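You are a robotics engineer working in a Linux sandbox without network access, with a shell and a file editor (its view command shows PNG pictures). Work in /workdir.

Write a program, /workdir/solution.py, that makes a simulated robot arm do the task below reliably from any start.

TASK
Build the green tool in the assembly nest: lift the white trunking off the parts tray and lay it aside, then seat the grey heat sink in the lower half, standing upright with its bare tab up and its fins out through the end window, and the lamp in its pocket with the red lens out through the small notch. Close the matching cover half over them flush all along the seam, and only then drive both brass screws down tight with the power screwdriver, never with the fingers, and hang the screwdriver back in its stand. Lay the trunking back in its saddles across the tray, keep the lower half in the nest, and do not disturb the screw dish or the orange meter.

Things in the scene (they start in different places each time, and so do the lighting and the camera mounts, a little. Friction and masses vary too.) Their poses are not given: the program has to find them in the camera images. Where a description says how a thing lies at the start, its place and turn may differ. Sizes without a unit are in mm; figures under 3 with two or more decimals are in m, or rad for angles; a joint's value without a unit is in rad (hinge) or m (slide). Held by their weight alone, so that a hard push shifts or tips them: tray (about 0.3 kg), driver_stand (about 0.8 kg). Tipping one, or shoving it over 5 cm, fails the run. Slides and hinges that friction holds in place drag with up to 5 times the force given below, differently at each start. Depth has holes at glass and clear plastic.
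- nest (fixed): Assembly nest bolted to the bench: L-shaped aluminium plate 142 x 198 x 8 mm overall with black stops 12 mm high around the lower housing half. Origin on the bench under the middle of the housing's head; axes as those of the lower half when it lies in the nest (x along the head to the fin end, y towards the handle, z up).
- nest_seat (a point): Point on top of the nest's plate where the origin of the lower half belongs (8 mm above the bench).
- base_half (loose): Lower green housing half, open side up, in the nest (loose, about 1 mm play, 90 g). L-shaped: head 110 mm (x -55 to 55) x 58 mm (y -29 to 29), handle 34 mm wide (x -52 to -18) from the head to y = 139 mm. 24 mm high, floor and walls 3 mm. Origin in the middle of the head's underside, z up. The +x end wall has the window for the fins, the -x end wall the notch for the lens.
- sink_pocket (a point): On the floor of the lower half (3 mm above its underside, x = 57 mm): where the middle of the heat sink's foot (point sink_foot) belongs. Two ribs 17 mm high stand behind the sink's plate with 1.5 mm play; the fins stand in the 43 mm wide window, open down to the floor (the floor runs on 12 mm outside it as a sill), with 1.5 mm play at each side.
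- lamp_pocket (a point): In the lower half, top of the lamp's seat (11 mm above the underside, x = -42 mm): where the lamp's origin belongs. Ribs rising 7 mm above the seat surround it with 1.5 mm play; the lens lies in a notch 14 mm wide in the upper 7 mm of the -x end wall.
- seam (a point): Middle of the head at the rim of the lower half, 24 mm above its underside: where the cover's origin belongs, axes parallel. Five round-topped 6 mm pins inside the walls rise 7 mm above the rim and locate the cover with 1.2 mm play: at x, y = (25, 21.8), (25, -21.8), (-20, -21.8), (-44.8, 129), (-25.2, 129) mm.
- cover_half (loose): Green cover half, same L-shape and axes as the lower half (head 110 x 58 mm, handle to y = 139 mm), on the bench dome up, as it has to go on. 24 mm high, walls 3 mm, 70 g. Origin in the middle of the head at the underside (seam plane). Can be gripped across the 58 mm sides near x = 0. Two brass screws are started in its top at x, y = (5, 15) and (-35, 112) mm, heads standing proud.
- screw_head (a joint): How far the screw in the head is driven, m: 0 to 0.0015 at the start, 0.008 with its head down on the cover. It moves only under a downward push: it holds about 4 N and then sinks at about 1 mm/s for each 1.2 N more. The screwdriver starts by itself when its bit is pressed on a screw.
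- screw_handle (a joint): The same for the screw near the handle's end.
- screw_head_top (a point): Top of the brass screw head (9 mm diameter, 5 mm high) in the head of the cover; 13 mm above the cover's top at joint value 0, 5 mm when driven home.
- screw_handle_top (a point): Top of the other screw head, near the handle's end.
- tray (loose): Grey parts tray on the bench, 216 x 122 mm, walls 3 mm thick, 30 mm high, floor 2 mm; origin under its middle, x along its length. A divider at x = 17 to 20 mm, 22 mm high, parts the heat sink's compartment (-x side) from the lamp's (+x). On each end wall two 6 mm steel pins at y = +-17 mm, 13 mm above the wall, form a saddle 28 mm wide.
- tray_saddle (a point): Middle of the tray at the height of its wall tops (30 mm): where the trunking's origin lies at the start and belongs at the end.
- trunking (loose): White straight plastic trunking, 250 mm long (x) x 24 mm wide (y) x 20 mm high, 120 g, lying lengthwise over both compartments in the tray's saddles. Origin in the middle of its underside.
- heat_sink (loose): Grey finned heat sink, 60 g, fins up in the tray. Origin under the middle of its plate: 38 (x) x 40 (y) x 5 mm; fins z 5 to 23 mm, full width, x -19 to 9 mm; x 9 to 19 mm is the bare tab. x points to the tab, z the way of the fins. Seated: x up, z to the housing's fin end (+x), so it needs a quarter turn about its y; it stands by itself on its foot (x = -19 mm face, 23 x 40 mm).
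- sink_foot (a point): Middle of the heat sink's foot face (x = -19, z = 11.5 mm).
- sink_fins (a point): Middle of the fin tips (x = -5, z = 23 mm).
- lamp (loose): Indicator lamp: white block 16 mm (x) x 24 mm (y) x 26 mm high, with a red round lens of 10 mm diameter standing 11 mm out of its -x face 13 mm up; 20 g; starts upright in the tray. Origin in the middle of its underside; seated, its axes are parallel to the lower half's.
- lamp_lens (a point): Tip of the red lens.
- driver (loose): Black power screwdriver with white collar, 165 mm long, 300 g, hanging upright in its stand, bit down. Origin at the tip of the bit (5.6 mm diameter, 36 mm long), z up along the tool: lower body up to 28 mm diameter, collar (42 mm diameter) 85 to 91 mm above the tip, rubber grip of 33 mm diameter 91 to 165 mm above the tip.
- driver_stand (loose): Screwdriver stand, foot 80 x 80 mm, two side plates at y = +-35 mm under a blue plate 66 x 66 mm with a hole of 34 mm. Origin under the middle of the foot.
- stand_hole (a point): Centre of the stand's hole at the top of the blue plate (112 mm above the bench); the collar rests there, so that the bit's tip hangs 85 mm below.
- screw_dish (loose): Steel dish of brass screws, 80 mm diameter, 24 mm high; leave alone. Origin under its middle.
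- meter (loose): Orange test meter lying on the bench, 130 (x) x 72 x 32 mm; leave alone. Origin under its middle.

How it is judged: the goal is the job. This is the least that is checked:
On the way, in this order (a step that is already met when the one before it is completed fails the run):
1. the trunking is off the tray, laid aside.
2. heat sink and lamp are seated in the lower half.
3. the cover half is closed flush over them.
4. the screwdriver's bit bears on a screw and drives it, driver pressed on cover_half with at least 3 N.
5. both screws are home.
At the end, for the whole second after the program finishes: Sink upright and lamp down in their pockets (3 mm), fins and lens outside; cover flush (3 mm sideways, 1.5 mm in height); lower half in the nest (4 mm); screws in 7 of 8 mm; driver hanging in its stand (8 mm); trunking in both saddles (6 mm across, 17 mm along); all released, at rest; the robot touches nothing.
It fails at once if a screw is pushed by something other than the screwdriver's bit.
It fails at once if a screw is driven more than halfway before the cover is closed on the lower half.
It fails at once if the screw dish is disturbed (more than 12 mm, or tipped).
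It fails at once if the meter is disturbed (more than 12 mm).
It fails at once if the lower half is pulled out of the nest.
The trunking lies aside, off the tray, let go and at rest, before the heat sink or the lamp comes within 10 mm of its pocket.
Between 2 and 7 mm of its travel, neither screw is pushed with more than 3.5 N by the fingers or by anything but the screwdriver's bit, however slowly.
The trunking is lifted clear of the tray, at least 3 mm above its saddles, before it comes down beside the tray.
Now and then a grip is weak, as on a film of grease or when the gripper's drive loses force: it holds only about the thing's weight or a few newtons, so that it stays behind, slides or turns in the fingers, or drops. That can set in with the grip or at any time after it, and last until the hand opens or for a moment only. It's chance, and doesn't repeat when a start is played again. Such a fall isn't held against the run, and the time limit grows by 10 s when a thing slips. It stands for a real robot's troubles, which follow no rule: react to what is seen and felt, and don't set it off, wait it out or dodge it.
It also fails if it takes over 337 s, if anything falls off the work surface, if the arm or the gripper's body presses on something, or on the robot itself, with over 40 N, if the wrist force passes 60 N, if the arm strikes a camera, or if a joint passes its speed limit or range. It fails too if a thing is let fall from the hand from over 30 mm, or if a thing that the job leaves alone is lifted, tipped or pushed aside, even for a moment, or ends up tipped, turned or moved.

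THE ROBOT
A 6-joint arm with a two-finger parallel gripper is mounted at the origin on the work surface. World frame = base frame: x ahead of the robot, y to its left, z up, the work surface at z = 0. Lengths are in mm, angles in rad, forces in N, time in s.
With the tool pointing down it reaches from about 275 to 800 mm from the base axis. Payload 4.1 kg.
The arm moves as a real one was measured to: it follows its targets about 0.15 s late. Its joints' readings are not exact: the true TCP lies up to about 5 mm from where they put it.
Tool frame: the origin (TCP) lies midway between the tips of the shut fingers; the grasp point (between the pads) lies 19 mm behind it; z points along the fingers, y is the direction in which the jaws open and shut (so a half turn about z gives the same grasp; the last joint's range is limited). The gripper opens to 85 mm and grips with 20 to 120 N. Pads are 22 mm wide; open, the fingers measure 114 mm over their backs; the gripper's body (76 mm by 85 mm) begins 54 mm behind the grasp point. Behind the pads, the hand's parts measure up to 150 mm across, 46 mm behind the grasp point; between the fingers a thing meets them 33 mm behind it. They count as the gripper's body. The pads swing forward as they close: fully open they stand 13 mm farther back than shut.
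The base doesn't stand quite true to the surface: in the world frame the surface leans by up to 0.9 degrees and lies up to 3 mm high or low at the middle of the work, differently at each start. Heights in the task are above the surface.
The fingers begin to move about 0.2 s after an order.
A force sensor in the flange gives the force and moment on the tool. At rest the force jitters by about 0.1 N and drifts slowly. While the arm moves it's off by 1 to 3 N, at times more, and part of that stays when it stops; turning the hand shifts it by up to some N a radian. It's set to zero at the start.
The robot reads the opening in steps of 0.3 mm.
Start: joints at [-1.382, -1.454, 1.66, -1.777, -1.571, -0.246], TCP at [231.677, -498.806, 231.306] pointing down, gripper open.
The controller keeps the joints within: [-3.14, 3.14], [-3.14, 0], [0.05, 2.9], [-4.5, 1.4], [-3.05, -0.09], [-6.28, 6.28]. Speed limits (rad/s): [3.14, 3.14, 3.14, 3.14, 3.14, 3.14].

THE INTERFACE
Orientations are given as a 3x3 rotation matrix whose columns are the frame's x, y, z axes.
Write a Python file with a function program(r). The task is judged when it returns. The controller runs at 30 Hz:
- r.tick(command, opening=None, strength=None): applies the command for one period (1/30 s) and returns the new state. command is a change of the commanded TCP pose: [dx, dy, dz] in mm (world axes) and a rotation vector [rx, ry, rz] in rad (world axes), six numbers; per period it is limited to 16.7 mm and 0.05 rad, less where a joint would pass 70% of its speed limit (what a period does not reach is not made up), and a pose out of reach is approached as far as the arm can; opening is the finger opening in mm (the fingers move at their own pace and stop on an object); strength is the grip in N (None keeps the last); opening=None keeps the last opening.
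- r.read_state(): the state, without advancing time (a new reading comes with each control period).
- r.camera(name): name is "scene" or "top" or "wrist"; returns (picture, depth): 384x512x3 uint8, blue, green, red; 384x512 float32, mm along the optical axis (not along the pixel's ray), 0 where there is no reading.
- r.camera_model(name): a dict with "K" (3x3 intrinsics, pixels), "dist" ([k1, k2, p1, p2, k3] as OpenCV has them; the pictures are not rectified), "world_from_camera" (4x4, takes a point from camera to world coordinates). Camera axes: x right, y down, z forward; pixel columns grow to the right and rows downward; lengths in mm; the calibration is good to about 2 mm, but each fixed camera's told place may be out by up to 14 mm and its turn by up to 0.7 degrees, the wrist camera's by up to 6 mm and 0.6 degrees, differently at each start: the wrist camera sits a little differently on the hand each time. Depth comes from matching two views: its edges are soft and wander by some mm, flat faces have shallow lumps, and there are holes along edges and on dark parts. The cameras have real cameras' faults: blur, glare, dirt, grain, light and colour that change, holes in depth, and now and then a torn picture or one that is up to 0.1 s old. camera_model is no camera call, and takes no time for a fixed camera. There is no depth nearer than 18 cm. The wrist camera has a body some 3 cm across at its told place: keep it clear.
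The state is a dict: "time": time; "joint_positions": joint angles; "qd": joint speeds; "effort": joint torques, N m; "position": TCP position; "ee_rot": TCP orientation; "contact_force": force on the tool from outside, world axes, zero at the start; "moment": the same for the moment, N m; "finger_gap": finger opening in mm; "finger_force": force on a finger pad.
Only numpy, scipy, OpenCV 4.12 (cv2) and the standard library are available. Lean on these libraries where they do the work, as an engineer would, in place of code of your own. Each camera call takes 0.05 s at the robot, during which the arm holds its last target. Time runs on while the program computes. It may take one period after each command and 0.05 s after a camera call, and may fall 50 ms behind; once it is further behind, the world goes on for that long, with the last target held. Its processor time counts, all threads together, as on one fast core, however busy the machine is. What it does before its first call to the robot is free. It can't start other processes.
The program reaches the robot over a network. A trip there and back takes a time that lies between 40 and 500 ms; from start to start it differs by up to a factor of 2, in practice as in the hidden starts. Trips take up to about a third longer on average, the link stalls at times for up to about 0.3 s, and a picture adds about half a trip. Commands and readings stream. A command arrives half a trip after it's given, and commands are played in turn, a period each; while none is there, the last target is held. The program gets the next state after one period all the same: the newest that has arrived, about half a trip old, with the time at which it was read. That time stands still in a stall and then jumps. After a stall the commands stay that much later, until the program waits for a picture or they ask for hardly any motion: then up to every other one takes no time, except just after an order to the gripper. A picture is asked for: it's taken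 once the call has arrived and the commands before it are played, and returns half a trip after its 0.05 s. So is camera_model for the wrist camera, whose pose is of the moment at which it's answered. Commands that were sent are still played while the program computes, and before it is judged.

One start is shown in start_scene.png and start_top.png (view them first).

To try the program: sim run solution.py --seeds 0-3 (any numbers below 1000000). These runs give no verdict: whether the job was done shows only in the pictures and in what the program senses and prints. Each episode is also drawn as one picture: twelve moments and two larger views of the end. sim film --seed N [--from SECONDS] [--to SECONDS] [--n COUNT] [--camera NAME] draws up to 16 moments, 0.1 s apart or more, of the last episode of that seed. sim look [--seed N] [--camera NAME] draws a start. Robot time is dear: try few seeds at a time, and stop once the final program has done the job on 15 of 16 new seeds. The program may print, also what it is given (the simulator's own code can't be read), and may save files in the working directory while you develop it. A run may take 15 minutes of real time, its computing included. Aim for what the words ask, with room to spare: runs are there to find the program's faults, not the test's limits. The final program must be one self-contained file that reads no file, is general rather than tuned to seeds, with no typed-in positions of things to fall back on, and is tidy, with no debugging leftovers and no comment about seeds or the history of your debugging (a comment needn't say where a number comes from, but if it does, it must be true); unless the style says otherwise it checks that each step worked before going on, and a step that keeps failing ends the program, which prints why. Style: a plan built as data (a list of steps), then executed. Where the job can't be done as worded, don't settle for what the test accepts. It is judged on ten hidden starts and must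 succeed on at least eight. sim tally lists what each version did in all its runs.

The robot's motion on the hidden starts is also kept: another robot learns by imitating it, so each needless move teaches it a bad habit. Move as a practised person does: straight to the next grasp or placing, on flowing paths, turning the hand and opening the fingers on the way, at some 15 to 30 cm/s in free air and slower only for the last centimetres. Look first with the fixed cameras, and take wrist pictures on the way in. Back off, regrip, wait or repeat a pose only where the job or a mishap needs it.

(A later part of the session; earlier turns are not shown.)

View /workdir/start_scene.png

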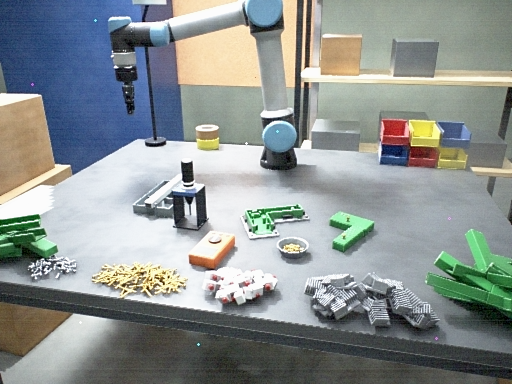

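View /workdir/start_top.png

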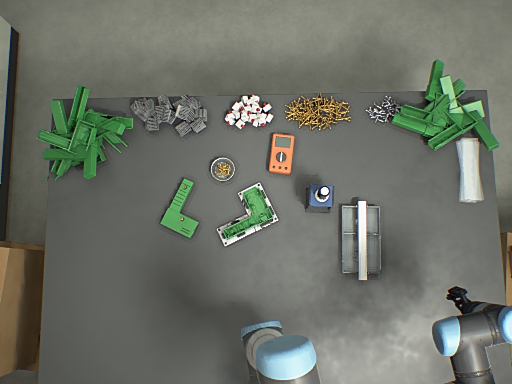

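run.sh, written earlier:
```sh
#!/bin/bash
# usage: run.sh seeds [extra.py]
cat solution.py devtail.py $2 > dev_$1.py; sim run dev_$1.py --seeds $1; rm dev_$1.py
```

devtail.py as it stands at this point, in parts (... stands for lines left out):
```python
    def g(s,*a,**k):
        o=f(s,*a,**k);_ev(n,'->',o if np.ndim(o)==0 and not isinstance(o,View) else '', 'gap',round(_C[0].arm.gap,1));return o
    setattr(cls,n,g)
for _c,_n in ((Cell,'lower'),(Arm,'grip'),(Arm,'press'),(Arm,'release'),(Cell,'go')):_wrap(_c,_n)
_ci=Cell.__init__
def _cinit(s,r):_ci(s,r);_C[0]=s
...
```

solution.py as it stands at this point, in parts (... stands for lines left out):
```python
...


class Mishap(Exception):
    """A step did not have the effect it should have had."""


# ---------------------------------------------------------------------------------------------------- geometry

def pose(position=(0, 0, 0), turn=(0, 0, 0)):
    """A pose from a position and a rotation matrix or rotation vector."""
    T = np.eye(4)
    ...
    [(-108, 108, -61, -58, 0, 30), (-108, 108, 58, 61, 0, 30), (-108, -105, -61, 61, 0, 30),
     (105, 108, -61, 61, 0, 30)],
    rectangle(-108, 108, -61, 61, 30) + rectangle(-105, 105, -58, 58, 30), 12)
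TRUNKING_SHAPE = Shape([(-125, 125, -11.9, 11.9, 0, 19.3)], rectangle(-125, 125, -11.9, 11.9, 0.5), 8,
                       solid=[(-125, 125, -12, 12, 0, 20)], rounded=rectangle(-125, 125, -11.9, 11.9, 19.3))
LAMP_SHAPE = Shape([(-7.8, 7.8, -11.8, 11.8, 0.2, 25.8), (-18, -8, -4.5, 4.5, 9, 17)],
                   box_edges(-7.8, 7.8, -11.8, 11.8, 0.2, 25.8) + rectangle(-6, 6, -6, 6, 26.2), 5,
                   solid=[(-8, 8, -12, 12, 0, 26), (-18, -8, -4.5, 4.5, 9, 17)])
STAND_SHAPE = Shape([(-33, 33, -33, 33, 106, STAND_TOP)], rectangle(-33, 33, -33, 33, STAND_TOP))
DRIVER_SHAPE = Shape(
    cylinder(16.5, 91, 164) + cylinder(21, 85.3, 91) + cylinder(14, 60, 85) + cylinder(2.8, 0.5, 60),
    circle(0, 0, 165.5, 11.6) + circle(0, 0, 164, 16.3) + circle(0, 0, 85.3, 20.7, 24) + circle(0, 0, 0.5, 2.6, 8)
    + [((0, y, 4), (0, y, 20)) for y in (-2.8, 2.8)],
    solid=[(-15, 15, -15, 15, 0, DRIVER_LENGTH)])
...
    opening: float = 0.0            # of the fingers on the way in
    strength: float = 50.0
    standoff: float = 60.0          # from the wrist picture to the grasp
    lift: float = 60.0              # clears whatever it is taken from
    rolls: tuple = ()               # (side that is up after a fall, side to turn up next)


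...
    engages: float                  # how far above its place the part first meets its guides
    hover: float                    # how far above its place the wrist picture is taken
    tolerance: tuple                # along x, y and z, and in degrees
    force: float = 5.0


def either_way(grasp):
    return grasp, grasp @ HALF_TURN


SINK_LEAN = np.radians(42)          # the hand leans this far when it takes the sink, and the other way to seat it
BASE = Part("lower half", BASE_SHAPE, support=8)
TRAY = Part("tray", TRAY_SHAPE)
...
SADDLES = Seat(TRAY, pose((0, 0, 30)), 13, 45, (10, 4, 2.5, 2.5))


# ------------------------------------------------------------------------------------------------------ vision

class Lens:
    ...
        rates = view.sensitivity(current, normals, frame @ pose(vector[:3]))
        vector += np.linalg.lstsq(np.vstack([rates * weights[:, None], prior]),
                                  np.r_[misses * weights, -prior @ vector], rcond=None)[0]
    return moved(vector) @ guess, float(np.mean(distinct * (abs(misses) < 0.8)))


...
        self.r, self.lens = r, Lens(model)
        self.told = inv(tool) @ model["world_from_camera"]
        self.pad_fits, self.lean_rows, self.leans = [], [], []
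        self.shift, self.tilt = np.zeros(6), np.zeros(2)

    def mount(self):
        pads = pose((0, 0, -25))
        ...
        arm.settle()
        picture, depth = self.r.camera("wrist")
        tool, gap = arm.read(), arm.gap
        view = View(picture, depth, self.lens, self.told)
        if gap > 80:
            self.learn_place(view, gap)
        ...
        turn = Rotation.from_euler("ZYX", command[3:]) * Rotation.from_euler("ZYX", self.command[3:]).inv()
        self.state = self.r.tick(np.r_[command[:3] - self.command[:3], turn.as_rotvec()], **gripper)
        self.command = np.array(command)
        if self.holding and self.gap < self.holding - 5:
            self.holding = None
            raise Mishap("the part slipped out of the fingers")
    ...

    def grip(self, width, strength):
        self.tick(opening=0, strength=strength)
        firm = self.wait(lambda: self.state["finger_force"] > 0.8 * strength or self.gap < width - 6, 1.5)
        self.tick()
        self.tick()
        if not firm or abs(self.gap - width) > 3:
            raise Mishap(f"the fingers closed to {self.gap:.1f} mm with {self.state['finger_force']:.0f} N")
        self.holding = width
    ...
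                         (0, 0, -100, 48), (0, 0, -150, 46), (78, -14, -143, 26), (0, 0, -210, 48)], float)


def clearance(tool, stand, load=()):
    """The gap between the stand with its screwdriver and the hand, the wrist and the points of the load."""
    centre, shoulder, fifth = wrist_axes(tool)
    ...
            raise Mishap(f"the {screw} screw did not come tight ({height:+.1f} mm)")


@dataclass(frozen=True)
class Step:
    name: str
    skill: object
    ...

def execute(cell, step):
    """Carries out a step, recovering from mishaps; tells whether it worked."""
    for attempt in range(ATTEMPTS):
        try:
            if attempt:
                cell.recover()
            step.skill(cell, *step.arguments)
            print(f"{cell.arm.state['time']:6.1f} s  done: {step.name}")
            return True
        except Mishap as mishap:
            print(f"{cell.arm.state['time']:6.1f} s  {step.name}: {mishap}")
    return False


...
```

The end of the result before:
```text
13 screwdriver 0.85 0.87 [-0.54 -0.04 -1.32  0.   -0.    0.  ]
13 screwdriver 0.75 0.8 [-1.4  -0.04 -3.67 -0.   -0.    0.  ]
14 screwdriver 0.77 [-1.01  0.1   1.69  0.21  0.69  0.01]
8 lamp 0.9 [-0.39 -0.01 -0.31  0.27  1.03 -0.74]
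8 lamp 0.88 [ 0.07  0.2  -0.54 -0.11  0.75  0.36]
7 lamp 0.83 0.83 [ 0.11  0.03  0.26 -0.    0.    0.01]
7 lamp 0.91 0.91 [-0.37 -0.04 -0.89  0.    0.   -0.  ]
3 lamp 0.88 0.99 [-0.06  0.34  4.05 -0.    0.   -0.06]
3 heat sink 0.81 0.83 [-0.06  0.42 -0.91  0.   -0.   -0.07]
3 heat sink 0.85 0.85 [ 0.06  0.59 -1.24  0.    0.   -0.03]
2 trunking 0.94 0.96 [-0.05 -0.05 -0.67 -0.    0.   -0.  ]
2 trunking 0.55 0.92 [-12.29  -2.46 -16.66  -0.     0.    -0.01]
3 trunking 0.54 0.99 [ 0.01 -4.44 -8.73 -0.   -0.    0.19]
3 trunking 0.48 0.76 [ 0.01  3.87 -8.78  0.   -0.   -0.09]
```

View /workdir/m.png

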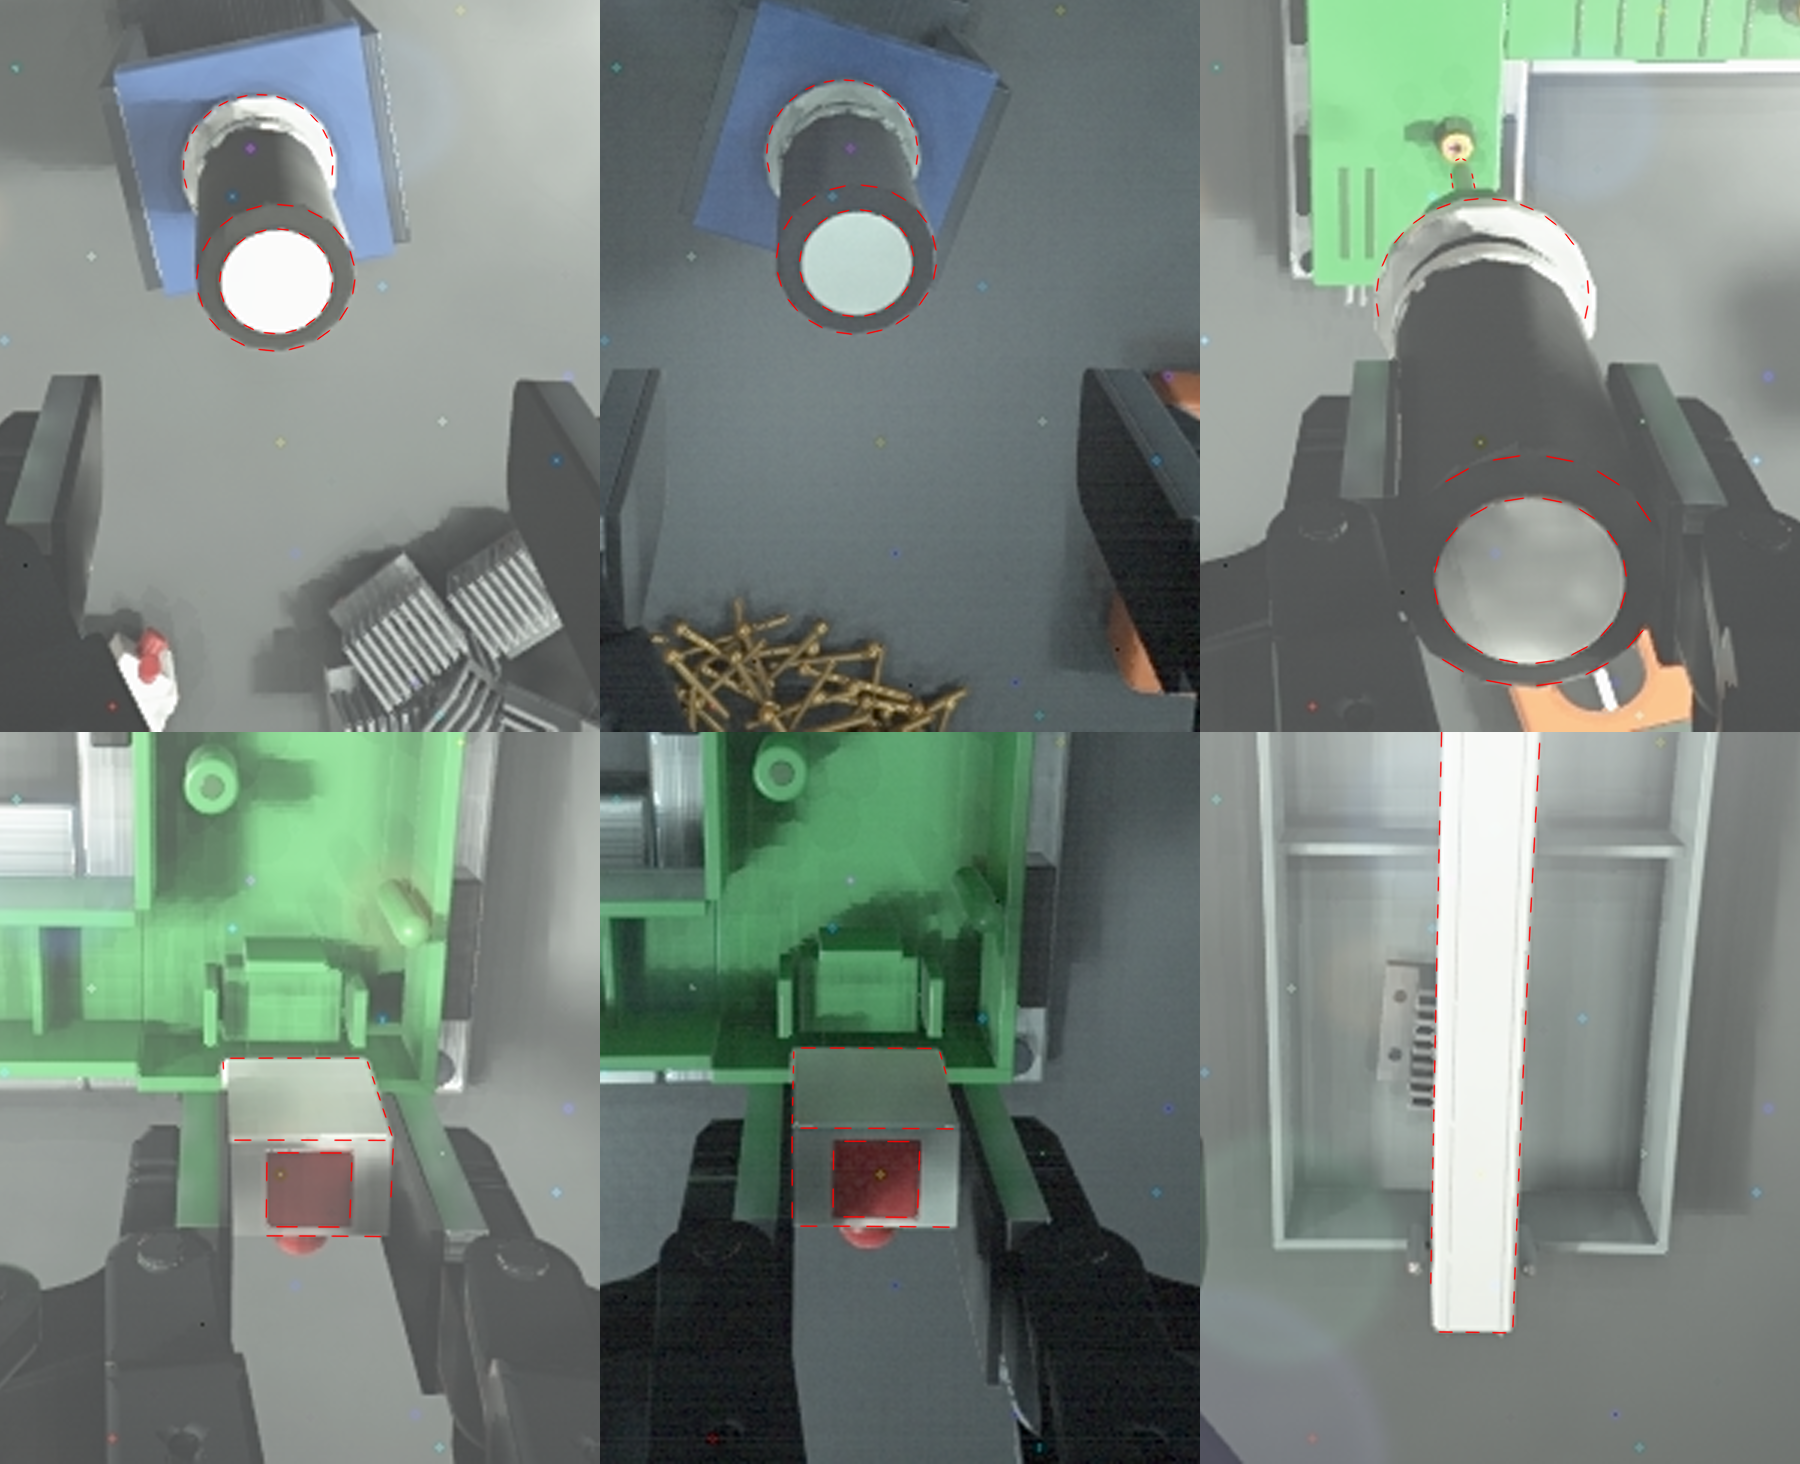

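```bash
cd /workdir; python3 - <<'E'
s=open('solution.py').read()
def rep(a,b):
    global s
    assert s.count(a)==1,(s.count(a),a)
    s=s.replace(a,b)
i=s.index('TRUNKING_SHAPE = Shape(');j=s.index('LAMP_SHAPE =')
s=s[:i]+'''TRUNKING_SHAPE = Shape([(-125, 125, -11.8, 11.8, 0.3, 19.6)], box_edges(-125, 125, -11.8, 11.8, 0.3, 19.6),
                       solid=[(-125, 125, -12, 12, 0, 20)])
'''+s[j:]
rep("165.5, 11.6","165.5, 11.5")
rep('''    """A step did not have the effect it should have had."""
''','''    """A step did not have the effect it should have had."""


class BadGrip(Mishap):
    """The part in the hand has to be put down and taken again."""
''')
# quality over both edge directions
rep('''    return moved(vector) @ guess, float(np.mean(distinct * (abs(misses) < 0.8)))''',
'''    found, upright = distinct * (abs(misses) < 0.8), abs(normals[:, 0]) > 0.7
    shares = [(found[group].sum() + 3 * found.mean()) / (group.sum() + 3) for group in (upright, ~upright)]
    return moved(vector) @ guess, float(np.sqrt(np.prod(shares)))''')
i=s.index("SINK_LEAN =");j=s.index("# ------------------------------------------------------------------------------------------------------ vision")
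s=s[:i]+'''def sink_grasp(lean):
    """Across the outer corner of the fins, leaning towards the tab; in the pocket the hand leans the other way.

    The fingertips stop 4 mm short of the top of the window posts, which is at x = 2, z = 9.5 on the seated sink.
    """
    back = np.array([np.sin(np.radians(lean)), 0, np.cos(np.radians(lean))])
    corner = np.array([9, 0, 23])
    depth = (corner - (2, 0, 9.5)) @ back - 4 + tip_setback(40)
    return tool_pose(corner - depth * back, -back)


BASE = Part("lower half", BASE_SHAPE, support=8)
TRAY = Part("tray", TRAY_SHAPE)
STAND = Part("stand", STAND_SHAPE)
TRUNKING = Part("trunking", TRUNKING_SHAPE, 30, either_way(tool_pose((0, 0, 4))), 24, 48, 60, standoff=135)
SINK = Part("heat sink", heat_sink_shape(), 2, (sink_grasp(42), sink_grasp(46)), 40, 56, 50, reluctance=9,
            rolls=((Z, Z), (X, X), (-Z, X), (Y, X), (-Y, X)))
LAMP = Part("lamp", LAMP_SHAPE, 2, either_way(tool_pose((0, 0, 15.5))), 24, 38, 40, reluctance=9,
            rolls=((Z, Z), (-X, Z), (-Z, -X), (Y, -X), (-Y, -X)))
COVER = Part("cover", COVER_SHAPE, 0, either_way(tool_pose((-1, 0, 1))), 58, 82, 70, standoff=100, reluctance=0.8)
DRIVER = Part("screwdriver", DRIVER_SHAPE, STAND_TOP - DRIVER_HANGS, (tool_pose((0, 0, 128)),), 33, 60, 100,
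              standoff=90, carry=STAND_TOP + 22)

SINK_POCKET = Seat(BASE, pose((45.5, 0, 22), np.column_stack([Z, -Y, X])), 21, 48, (2.2, 2.5, 2, 5))
LAMP_POCKET = Seat(BASE, pose((-42, 0, 11)), 7, 45, (2.5, 2.5, 2, 9))
SEAM = Seat(BASE, pose((0, 0, 24)), 11, 40, (2.5, 2.5, 1.4, 1.5), force=9)
HOLE = Seat(STAND, pose((0, 0, STAND_TOP - DRIVER_HANGS)), 8, DRIVER_HANGS + 22, (5, 5, 3, 4), force=6)
SADDLES = Seat(TRAY, pose((0, 0, 30)), 13, 45, (10, 4, 2.5, 2.5), force=5)


'''+s[j:]
rep('''    lift: float = 60.0              # clears whatever it is taken from
''','''    carry: float = 70.0             # height above the bench at which its underside clears what stands about
    reluctance: float = 0.0         # rad of turning that the second grasp must save to be chosen
''')
rep("    force: float = 5.0\n","    force: float = 3.5              # N that tell that it bears\n")
rep('''        self.shift, self.tilt = np.zeros(6), np.zeros(2)
''','''        self.shift, self.tilt, self.depth_scale = np.zeros(6), np.zeros(2), 1.0
''')
rep('''        view = View(picture, depth, self.lens, self.told)''','''        view = View(picture, depth * self.depth_scale, self.lens, self.told)''')
rep("if not firm or abs(self.gap - width) > 3:","if not firm or not -4.5 < self.gap - width < 2.5:")
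rep("self.gap < width - 6, 1.5)","self.gap < width - 7, 1.5)")
rep("self.gap < self.holding - 5:","self.gap < self.holding - 7:")
i=s.index("def clearance(");j=s.index("@dataclass(frozen=True)\nclass Step")
s=s[:i]+'''def clearance(tool, stand, columns, load=()):
    """The gap from the hand, the wrist and the points of the load to upright columns (radius, height) at the stand.

    It is minus infinity for a pose that the arm cannot reach comfortably.
    """
    centre, shoulder, fifth = wrist_axes(tool)
    forearm = centre + 100 * fifth - 127 * shoulder
    if not 225 < norm(forearm - 163 * Z) < 803:
        return -np.inf
    load = np.reshape(load, (-1, 3))
    centres = np.vstack([apply(tool, np.r_[HAND_SPHERES[:, :3], load]), centre, centre + 100 * fifth, forearm])
    radii = np.r_[HAND_SPHERES[:, 3], np.zeros(len(load)), 62, 62, 62]
    across = norm(centres[:, :2] - stand[:2, 3], axis=1)
    return min((np.hypot(np.maximum(across - radius, 0), np.maximum(centres[:, 2] - stand[2, 3] - top, 0))
                - radii).min() for radius, top in columns)


# ---------------------------------------------------------------------------------------------------- the work

FOUND = 0.45                                    # share of a shape's edges that must be found for a fit to count
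ON_BENCH = (20, 20, 0.03, 0.03, 0.03, 10)       # slack of a fit, see fit_edges
SHARP_EDGED = (20, 20, 1, 0.15, 0.15, 10)       # for large things whose size in the picture tells their height
HELD_FAST = (3, 0.3, 0.05, 0.1, 0.2, 0.3)
SLIPPING = (8, 0.3, 8, 0.5, 8, 0.5)
ALL_YAWS = np.radians(np.arange(0, 360, 6))


class Cell:
    """What is known about the bench, and the skills that the plan is made of."""

    def __init__(self, r):
        self.r, self.arm = r, Arm(r)
        self.camera = WristCamera(r, self.arm.tool)
        self.bench, self.layout = Plane(), None
        self.top_error = np.zeros(2)            # from the top camera's places to the wrist camera's
        self.poses = {}
        self.measured = {}                      # for the parts seen by the wrist camera: the bench as it then seemed
        self.lost = {}                          # for the parts that have gone astray: where they were last
        self.held, self.in_hand, self.taken_from = None, None, None
        self.way_out = []                       # legs that take the hand clear before it goes anywhere else

    # Looking

    def survey(self):
        model = self.r.camera_model("top")
        self.layout = layout = Layout(View(*self.r.camera("top"), Lens(model), model["world_from_camera"]))
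        (base, cover), trunking, stand = layout.housings(), layout.trunking(50), layout.stand()
        layout.taken |= (layout.footprint(NEST_FOOTPRINT, base) < 0) | (layout.footprint(TRAY_FOOTPRINT, trunking) < 0)
        rough = {BASE: base, COVER: cover, TRUNKING: trunking, TRAY: trunking, STAND: stand, DRIVER: stand}
        self.poses = {part: raised(T, part.support) for part, T in rough.items()}
        self.look()

    def look(self):
        covered = [(NEST_FOOTPRINT, self.poses[BASE]), (TRAY_FOOTPRINT, self.poses[TRAY])]
        view = self.camera.look(self.arm, self.bench, covered)
        self.bench = view.bench
        view.blockers += [(part.shape, view.tool @ self.in_hand if part is self.held else self.poses[part])
                          for part in self.measured if part not in self.lost]
        return view

    def record(self, part, T):
        """Notes a measured pose. The first sight of a thing also corrects those known from the top camera only."""
        if part not in self.measured and part in self.poses:
            shift = T[:2, 3] - self.poses[part][:2, 3]
            self.top_error += shift * (part is TRUNKING)
            for other in self.poses.keys() - self.measured.keys():
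                self.poses[other] = self.bench.frame(self.poses[other][:2, 3] + shift, heading(self.poses[other]),
                                                     other.support)
        self.poses[part], self.measured[part] = T, self.bench

    def refine(self, view, part, guess, turn=2):
        """Fits the edges of a part that lies nearly as guessed. Returns its pose and the quality of the fit."""
        upright = view.bench.frame(guess[:2, 3], heading(guess), view.bench.height(guess[:3, 3]))
        return fit_edges(view, part.shape, guess, {0: 4, 1: 4, 5: turn},
                         SHARP_EDGED if part in (BASE, TRAY, COVER) else ON_BENCH, upright)

    def find(self, view, part, centre, radius, yaws, support, up=Z):
        """Looks for a part by its depth, then its edges. Returns a score, 0 if it is not found, and the pose."""
        rest = np.eye(4) if np.array_equal(up, Z) else resting(part.shape, up)
        T, score = match_depth(view, part.shape, rest, support, centre[:2], radius, yaws)
        T, quality = self.refine(view, part, T, 6 if part.rolls else 2)
        return (score + quality) * (quality > FOUND and score > 0.2), T

    def locate(self, view, part, radius=45):
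        """Measures a part that is known, at least roughly, to be in view; tells whether it is there."""
        guess, support, score = self.poses[part], part.support, 0
        if part in self.measured:
            xy, then = guess[:2, 3], self.measured[part]
            guess = view.bench.frame(xy) @ inv(then.frame(xy)) @ guess
            support = view.bench.height(guess[:3, 3])
            T, quality = self.refine(view, part, guess)
            score = quality * (quality > FOUND)
        if not score and guess[2, 2] > 0.999:
            yaws = heading(guess) + np.radians(np.arange(-45, 45, 3) if part is STAND else np.arange(-9, 10, 1.5))
            score, T = self.find(view, part, guess[:, 3], radius, yaws, support)
        if score:
            self.record(part, T)
            view.blockers.append((part.shape, T))
        return score > 0

    def need(self, view, part, radius=45):
        """Like locate, with a second picture if the first is spoilt. Returns the view that was good."""
        if not self.locate(view, part, radius):
            view = self.look()
            if not self.locate(view, part, radius):
                if part.grasps:
                    self.lost[part] = self.poses[part][:3, 3]
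                raise Mishap(f"the {part.name} is not where it should be")
        return view

    def check_hold(self, view):
        """Measures how the held part sits in the fingers. Returns the view that was good."""
        shape, before = self.held.shape, self.in_hand
        for last_try in (False, True):
            expected = view.tool @ before
            T, quality = fit_edges(view, shape, expected, {0: 2, 1: 0.5}, HELD_FAST, view.tool)
            free, better = fit_edges(view, shape, expected, {0: 4, 2: 5, 4: 5}, SLIPPING, view.tool)
            if max(quality, better) < FOUND + 0.1:
                starts = [view.tool @ twist(np.array([0, 0, z, 0, pitch, 0])) @ before
                          for z in (-12, 0, 12) for pitch in np.arange(-30, 31, 10)]
                free, better = max((fit_edges(view, shape, start, {0: 8, 2: 7, 4: 6}, SLIPPING, view.tool)
                                    for start in starts), key=lambda fit: fit[1])
                better *= better > FOUND + 0.15
            if better > quality + 0.12:
                T, quality = free, better
            if quality > FOUND:
                self.in_hand = inv(view.tool) @ T
                slip = untwist(self.in_hand @ inv(before))
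                if norm(slip[:3]) > 4 or norm(slip[3:]) > 6:
                    raise BadGrip(f"the {self.held.name} has slid {norm(slip[:3]):.0f} mm and turned "
                                  f"{norm(slip[3:]):.0f} degrees in the fingers")
                return view
            if last_try:
                raise BadGrip(f"the {self.held.name} is not to be seen where it was gripped")
            view = self.look()

    def overlook(self, xy, height):
        """Goes to where the wrist camera has the point in the middle of its picture, and looks."""
        self.go(self.bench.frame(xy, self.arm.command[3], height) @ pose((0.25 * height - 40, 0, 0)) @ DOWN)
        return self.look()

    def search(self, part):
        """Finds a part that has fallen or shifted, on whichever side it lies."""
        spot = self.lost[part][:2]
        for offset in ((0, 0), (-110, 0), (0, 120), (0, -120), (110, 0)):
            view = self.overlook(spot + offset, 150 if part.rolls else 250)
            score, T = max((self.find(view, part, spot + offset, 100, ALL_YAWS, support, up)
                            for support in {part.support, 0} for up in [up for up, _ in part.rolls] or [Z]),
                           key=lambda found: found[0])
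            if score > 1.0:
                self.record(part, T)
                del self.lost[part]
                return
        raise Mishap(f"the {part.name} cannot be found")

    # Moving

    def clearance(self, tool, load=()):
        columns = [(52, STAND_TOP)] + [(21, DRIVER.support + DRIVER_LENGTH)] * (self.held is not DRIVER)
        return clearance(tool, self.poses[STAND], columns, load)

    def go(self, goal, opening=None):
        """Leaves the last place and travels to the goal by the shortest way that keeps clear of the stand."""
        legs, self.way_out = self.way_out, []
        start = coordinates(legs[-1][0], self.arm.command[3]) if legs else self.arm.command
        end = coordinates(goal, start[3])
        load = apply(self.in_hand, self.held.shape.pieces[::3, 0]) if self.held else ()

        def gap(knots):
            samples = np.vstack([np.linspace(a, b, 9) for a, b in zip(knots, knots[1:])])
            return min(self.clearance(from_coordinates(c), load) for c in samples)

        wanted = min(30, gap([start, end][:1] * 2) - 4, gap([end] * 2) - 4)
        vias, level = np.linspace(start, end, 5)[1:4], np.zeros((3, 6))
        level[:, 2] = max(start[2], end[2]) - vias[:, 2]
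        detours = [np.r_[size * way, 0, 0, 0] for size in (40, 80, 130, 190) for way in (Z, -X, 0.75 * (Z - X))]
        routes = [[start, end], [start, (vias + level)[1], end]]
        routes += [[start, *(vias + level + detour)[::2], end] for detour in detours]
        route = next((knots for knots in routes if gap(knots) >= wanted), None) or max(routes, key=gap)
        self.arm.travel(legs + [(from_coordinates(c), FAST) for c in route[1:]], opening, len(legs))

    def choose_grasp(self, part, goal):
        """The grasp that suits both where the part lies and its goal with the least turning, or None."""
        options = []
        for rank, grasp in enumerate(part.grasps):
            pick, place = self.poses[part] @ grasp, goal @ grasp
            gaps = [self.clearance(T) for T in (pick, backed_off(pick, part.standoff), place, raised(place, 48))]
            if pick[2, 2] < -0.6 and (part is DRIVER or min(gaps) > 6):
                turning = abs(wrap(heading(pick) - self.arm.command[3])) + abs(wrap(heading(place) - heading(pick)))
                options.append((turning + rank * part.reluctance, rank))
        return part.grasps[min(options)[1]] if options else None

    def facing_hand(self, T):
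        """The pose of a round thing, turned about its axis to match the hand."""
        return T @ pose(turn=(self.arm.command[3] - heading(T)) * Z)

    def pick(self, part, grasp, width):
        """Goes to the part, measures it on the way in and grips it."""
        opening = width + part.opening - part.width
        self.go(backed_off(self.poses[part] @ grasp, part.standoff), opening if TRAY in self.measured else None)
        view = self.need(self.look(), part)
        if TRAY not in self.measured:
            view = self.need(view, TRAY)
            self.camera.depth_scale = 1 - self.bench.height(self.poses[TRAY][:3, 3]) / (view.camera[2, 3] - 30)
        if part is DRIVER:
            self.poses[STAND] = raised(self.poses[part], -part.support)
            self.measured.pop(STAND, None)
            self.need(view, STAND, 5)
            self.poses[part] = self.facing_hand(self.poses[part])
        tool = self.poses[part] @ grasp
        self.way_out = [(backed_off(tool, part.standoff), NEAR)]
        self.arm.travel([(backed_off(tool, 45), FAST * 0.7), (backed_off(tool, 8), NEAR * 0.8), (tool, SLOW)],
                        opening, limit=14)
        self.arm.settle(2.0)
        self.arm.grip(width, part.strength)
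        self.held, self.in_hand, self.taken_from = part, inv(grasp), self.poses[part]
        lift = max(part.carry - self.bench.height(apply(self.poses[part], part.shape.corners)).min(), 30)
        self.way_out = [(pose(height * self.bench.normal) @ tool, speed)
                        for height, speed in ((12, SLOW * 1.5), (lift, NEAR * 1.3))]

    def lower(self, goal, engages, force):
        """Lowers the held part until it bears. Returns how far above the goal it came to rest."""
        tool, up = goal @ inv(self.in_hand), self.bench.normal
        self.way_out = [(pose(((self.arm.command[:3] - tool[:3, 3]) @ up) * up) @ tool, NEAR)]
        self.arm.travel([(pose((engages + 12) * up) @ tool, NEAR), (pose((engages + 2) * up) @ tool, SLOW)], limit=14)
        overrun = 5.0
        bears = self.arm.press(-up, engages + 2 + overrun, lambda left: 14 if left > overrun + 1.5 else 4, force)
        height = (self.arm.state["position"] - tool[:3, 3]) @ up
        self.arm.ease(-up)
        if not bears:
            raise BadGrip(f"the {self.held.name} meets nothing to rest on")
        return height

    def let_go(self, goal):
        """Opens the fingers round the part, which stays at the goal."""
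        part, tool = self.held, self.arm.target
        self.held = None
        self.record(part, goal)
        self.arm.release(self.arm.gap + min(part.opening - part.width, 18))
        top = apply(goal, part.shape.corners)[:, 2].max() - tool[2, 3]
        self.way_out = [(raised(tool, 10), SLOW * 1.5), (raised(tool, max(top, 0) + 22), NEAR * 1.2)]

    def put_down(self, goal, margin):
        """Carries the held part to a place that it is to rest on, and leaves it there."""
        lowest = self.bench.height(apply(goal, self.held.shape.corners)).min()
        self.go(raised(goal, max(self.held.carry - lowest, margin + 20)) @ inv(self.in_hand))
        height = self.lower(goal, margin, 4.0)
        self.let_go(goal)
        return height

    def free_spot(self, boxes, yaw, margin, near):
        xy = self.layout.room(boxes, yaw, margin, near - self.top_error)
        return self.bench.frame(xy + self.top_error, yaw)

    def turn_over(self, part):
        """Moves a part that cannot be taken as it lies to a free spot, turning a better side up if need be."""
        T = self.poses[part]
        up, next_up = max(part.rolls, key=lambda roll: T[2, :3] @ roll[0])
        jaws = np.cross(up, next_up) if up @ next_up < 0.5 else Y
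        corners = part.shape.corners[:8] if part is LAMP else part.shape.corners
        tcp, outward = (corners.min(0) + corners.max(0)) / 2, unit(up + next_up)
        while min((tcp @ side - (corners @ side).min()) for side in (up, next_up)) < 12:
            tcp = tcp + outward
        grasp = max(either_way(tool_pose(tcp, -outward, jaws)),
                    key=lambda g: (T @ g)[2, 0] - 0.01 * abs(wrap(heading(T @ g) - self.arm.command[3])))
        self.pick(part, grasp, np.ptp(corners @ jaws))
        rest = resting(part.shape, next_up)
        spot = self.free_spot(np.array([[(-20, 20)] * 3], float), 0, 70, T[:2, 3])

        def room_for_next(goal):
            return min(self.clearance(goal @ g) for g in (grasp, part.grasps[0]))

        goals = [spot @ pose(turn=yaw * Z) @ rest for yaw in np.radians(np.arange(0, 360, 30))]
        self.put_down(max(goals, key=lambda goal: min(room_for_next(goal), 40)
                          - abs(wrap(heading(goal @ grasp) - self.arm.command[3]))), 3)

    def take(self, part, goal):
        """Gets the part into the hand with a grasp that suits the goal."""
        for _ in range(4):
            if self.held is part:
                return
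            if part in self.lost:
                self.search(part)
            if part is DRIVER:
                self.poses[part] = self.facing_hand(self.poses[part])
            grasp = self.choose_grasp(part, goal)
            if grasp is not None:
                self.pick(part, grasp, part.width)
            elif part.rolls:
                self.turn_over(part)
        if self.held is not part:
            raise Mishap(f"the {part.name} cannot be grasped as it lies")

    def recover(self, mishap):
        """Makes the hand ready to try again."""
        part = self.held
        if part and not self.arm.holding:
            self.lost[part], self.held = apply(self.arm.tool @ self.in_hand, part.shape.corners.mean(0)), None
            self.way_out = [(raised(self.arm.target, 30), NEAR)]
            self.arm.release(part.opening)
        elif part and isinstance(mishap, BadGrip):
            self.put_down(self.facing_hand(self.taken_from) if part is DRIVER else self.taken_from, 15)
        elif not part and (self.arm.state["finger_force"] > 0.5 or self.arm.gap < 20):
            self.arm.release(min(self.arm.gap + 20, 85))

    # Steps

    def lay_aside(self, part):
        """Takes the trunking off the tray and lays it on the bench."""
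        self.take(part, self.poses[part])
        goal = self.free_spot(part.shape.boxes, heading(self.poses[part]), 36, self.poses[TRAY][:2, 3])
        height = self.put_down(goal, 2)
        self.layout.taken |= self.layout.footprint(part.shape.boxes, pose((*-self.top_error, 0)) @ goal) < 0
        if height > 4:
            raise Mishap(f"the {part.name} came down {height:.0f} mm above the bench")

    def find_in_tray(self, *parts):
        view = self.overlook(self.poses[TRAY][:2, 3] - 15 * X, 130)
        view = self.need(self.need(view, TRUNKING), TRAY)
        for part in parts:
            score, T = self.find(view, part, self.poses[TRAY][:, 3], 100, ALL_YAWS, part.support)
            if not score:
                raise Mishap(f"the {part.name} is not to be seen in the tray")
            self.record(part, T)

    def goal_of(self, part, seat):
        goal = self.poses[seat.host] @ seat.place
        if part is DRIVER:
            return self.facing_hand(goal)
        if part is TRUNKING and goal[:3, 0] @ self.poses[part][:3, 0] < 0:
            return goal @ HALF_TURN
        return goal

    def insert(self, part, seat):
        """Takes a part, puts it in its seat and checks that it sits there."""
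        self.take(part, self.goal_of(part, seat))
        for last_try in (False, False, True):
            self.go(raised(self.goal_of(part, seat), seat.hover) @ inv(self.in_hand))
            view = self.check_hold(self.look())
            if part is not COVER:
                self.need(view, seat.host)
            height = self.lower(self.goal_of(part, seat), seat.engages, seat.force)
            if height < 2.5:
                break
            if last_try:
                raise BadGrip(f"the {part.name} catches {height:.1f} mm above its seat")
        self.let_go(self.goal_of(part, seat))
        self.go(raised(self.arm.target, {SINK: seat.hover, DRIVER: 75}.get(part, 60)))
        self.confirm(part, seat)

    def confirm(self, part, seat):
        for last_try in (False, True):
            view = self.look()
            if part is not COVER:
                self.locate(view, seat.host)
            goal, axes = self.goal_of(part, seat), self.poses[seat.host][:3, :3]
            frame = pose(goal[:3, 3], axes)
            T, quality = fit_edges(view, part.shape, goal, {0: 3, 1: 3, 5: 1 + seat.tolerance[3] / 2},
                                   (3, 3, 0.05, 0.1, 0.1, 5), frame)
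            free, better = fit_edges(view, part.shape, goal, {0: 4, 1: 3, 2: 5}, (3, 3, 4, 3, 3, 5), frame)
            if better > quality + 0.12:
                T, quality = free, better
            error = np.r_[(T[:3, 3] - goal[:3, 3]) @ axes, norm(untwist(inv(goal) @ T)[3:])]
            if quality > FOUND:
                self.record(part, T)
                if (abs(error) < seat.tolerance).all():
                    return
            if last_try:
                raise Mishap(f"the {part.name} does not sit in its place")

    def drive(self, screw):
        """Presses the screwdriver's bit on a screw until its head is down on the cover."""
        self.take(DRIVER, self.poses[DRIVER])

        def home():
            top = self.poses[COVER] @ pose((*SCREWS[screw], COVER_TOP + SCREW_HOME))
            return self.facing_hand(top) @ inv(self.in_hand)

        stroke = SCREW_PROUD - SCREW_HOME
        self.go(raised(home(), stroke + 36))
        self.need(self.check_hold(self.look()), COVER)
        tool, up = home(), self.bench.normal
        self.way_out = [(pose((stroke + 15) * up) @ tool, NEAR)]
        self.arm.travel([(pose((stroke + 12) * up) @ tool, NEAR), (pose((stroke + 2) * up) @ tool, SLOW)], limit=14)
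        tight = self.arm.press(-up, stroke + 8, lambda left: 4.0, 22, lead=2.6)
        height = (self.arm.state["position"] - tool[:3, 3]) @ up
        self.arm.ease(-up)
        if not tight or not -3 < height < 0.8:
            raise Mishap(f"the {screw} screw did not come tight ({height:+.1f} mm)")
        return height


'''+s[j:]
rep('''    for attempt in range(ATTEMPTS):
        try:
            if attempt:
                cell.recover()''','''    trouble = None
    for _ in range(ATTEMPTS):
        try:
            if trouble:
                cell.recover(trouble)''')
rep('''        except Mishap as mishap:
''','''        except Mishap as mishap:
            trouble = mishap
''')
open('solution.py','w').write(s)
s=open('devtail.py').read()
s=s.replace("(Cell,'go')","(Cell,'go'),(Cell,'drive')")
open('devtail.py','w').write(s)
E
cat > x_bottom.py <<'E'
_press=Arm.press
def _p2(s,*a,**k):
    c=_C[0]
    if c.held in (SINK,LAMP):
        def meas(tag):
            v=c.look();B,q=c.refine(v,BASE,c.poses[BASE]);T,q2=fit_edges(v,c.held.shape,v.tool@c.in_hand,{0:2,1:.5},HELD_FAST,v.tool)
            _ev('XX',tag,c.held.name,'rel',untwist(inv(B)@T@inv((SINK_POCKET if c.held is SINK else LAMP_POCKET).place))[:3] if 0 else (inv(B)@T)[:3,3])
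        meas('above');o=_press(s,*a,**k);s.ease(-Z);meas('bottom');return o
    return _press(s,*a,**k)
Arm.press=_p2
E
time ./run.sh 3-5 x_bottom.py
```

```text
seed 3: ran (10.3 s, 0.35 s of it while the program computed)
  peaks (forces smoothed over 0.04 s; joint_speed as a share of its limit): {'wrist_N': 11.36, 'joint_speed': 0.18}
  printed:
    Traceback (most recent call last):
      File "/workdir/dev_3-5.py", line 1222, in program
        try:_prog(r)
            ~~~~~^^^
      File "/workdir/dev_3-5.py", line 1174, in program
        if not execute(cell, step):
               ~~~~~~~^^^^^^^^^^^^
      File "/workdir/dev_3-5.py", line 1162, in execute
        step.skill(cell, *step.arguments)
        ~~~~~~~~~~^^^^^^^^^^^^^^^^^^^^^^^
      File "/workdir/dev_3-5.py", line 1058, in find_in_tray
        view = self.overlook(self.poses[TRAY][:2, 3] - 15 * X, 130)
                             ~~~~~~~~~~~~~~~~~~~~~~~~^~~~~~~~
    ValueError: operands could not be broadcast together with shapes (2,) (3,) 
       0.8 s  done: survey the bench
       8.9 s  done: lay the trunking aside
    Traceback (most recent call last):
      File "/workdir/dev_3-5.py", line 1222, in program
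        try:_prog(r)
            ~~~~~^^^
      File "/workdir/dev_3-5.py", line 1174, in program
        if not execute(cell, step):
               ~~~~~~~^^^^^^^^^^^^
      File "/workdir/dev_3-5.py", line 1162, in execute
        step.skill(cell, *step.arguments)
        ~~~~~~~~~~^^^^^^^^^^^^^^^^^^^^^^^
      File "/workdir/dev_3-5.py", line 1058, in find_in_tray
        view = self.overlook(self.poses[TRAY][:2, 3] - 15 * X, 130)
                             ~~~~~~~~~~~~~~~~~~~~~~~~^~~~~~~~
    ValueError: operands could not be broadcast together with shapes (2,) (3,) 
    
    log 17960_899_630 real 36
seed 4: ran (12.72 s, 0.31 s of it while the program computed)
  peaks (forces smoothed over 0.04 s; joint_speed as a share of its limit): {'wrist_N': 11.26, 'joint_speed': 0.24}
  printed:
    Traceback (most recent call last):
      File "/workdir/dev_3-5.py", line 1222, in program
        try:_prog(r)
            ~~~~~^^^
      File "/workdir/dev_3-5.py", line 1174, in program
        if not execute(cell, step):
               ~~~~~~~^^^^^^^^^^^^
      File "/workdir/dev_3-5.py", line 1162, in execute
        step.skill(cell, *step.arguments)
        ~~~~~~~~~~^^^^^^^^^^^^^^^^^^^^^^^
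      File "/workdir/dev_3-5.py", line 1058, in find_in_tray
        view = self.overlook(self.poses[TRAY][:2, 3] - 15 * X, 130)
                             ~~~~~~~~~~~~~~~~~~~~~~~~^~~~~~~~
    ValueError: operands could not be broadcast together with shapes (2,) (3,) 
       0.8 s  done: survey the bench
      11.3 s  done: lay the trunking aside
    Traceback (most recent call last):
      File "/workdir/dev_3-5.py", line 1222, in program
        try:_prog(r)
            ~~~~~^^^
      File "/workdir/dev_3-5.py", line 1174, in program
        if not execute(cell, step):
               ~~~~~~~^^^^^^^^^^^^
      File "/workdir/dev_3-5.py", line 1162, in execute
        step.skill(cell, *step.arguments)
        ~~~~~~~~~~^^^^^^^^^^^^^^^^^^^^^^^
      File "/workdir/dev_3-5.py", line 1058, in find_in_tray
        view = self.overlook(self.poses[TRAY][:2, 3] - 15 * X, 130)
                             ~~~~~~~~~~~~~~~~~~~~~~~~^~~~~~~~
    ValueError: operands could not be broadcast together with shapes (2,) (3,) 
    
    log 17973_902_720 real 48
seed 5: ran (10.99 s, 0.43 s of it while the program computed)
  peaks (forces smoothed over 0.04 s; joint_speed as a share of its limit): {'wrist_N': 9.95, 'joint_speed': 0.17}
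  printed:
    Traceback (most recent call last):
      File "/workdir/dev_3-5.py", line 1222, in program
        try:_prog(r)
            ~~~~~^^^
      File "/workdir/dev_3-5.py", line 1174, in program
        if not execute(cell, step):
               ~~~~~~~^^^^^^^^^^^^
      File "/workdir/dev_3-5.py", line 1162, in execute
        step.skill(cell, *step.arguments)
        ~~~~~~~~~~^^^^^^^^^^^^^^^^^^^^^^^
      File "/workdir/dev_3-5.py", line 1058, in find_in_tray
        view = self.overlook(self.poses[TRAY][:2, 3] - 15 * X, 130)
                             ~~~~~~~~~~~~~~~~~~~~~~~~^~~~~~~~
    ValueError: operands could not be broadcast together with shapes (2,) (3,) 
       1.0 s  done: survey the bench
       9.5 s  done: lay the trunking aside
    Traceback (most recent call last):
      File "/workdir/dev_3-5.py", line 1222, in program
        try:_prog(r)
            ~~~~~^^^
      File "/workdir/dev_3-5.py", line 1174, in program
        if not execute(cell, step):
               ~~~~~~~^^^^^^^^^^^^
      File "/workdir/dev_3-5.py", line 1162, in execute
        step.skill(cell, *step.arguments)
        ~~~~~~~~~~^^^^^^^^^^^^^^^^^^^^^^^
      File "/workdir/dev_3-5.py", line 1058, in find_in_tray
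        view = self.overlook(self.poses[TRAY][:2, 3] - 15 * X, 130)
                             ~~~~~~~~~~~~~~~~~~~~~~~~^~~~~~~~
    ValueError: operands could not be broadcast together with shapes (2,) (3,) 
    
    log 17967_900_404 real 43
seed 3 drawn, picture: /workdir/pics/film_18_3.png
seed 4 drawn, picture: /workdir/pics/film_18_4.png
seed 5 drawn, picture: /workdir/pics/film_18_5.png
3 run

real	1m8.979s
user	0m0.150s
sys	0m0.067s
```

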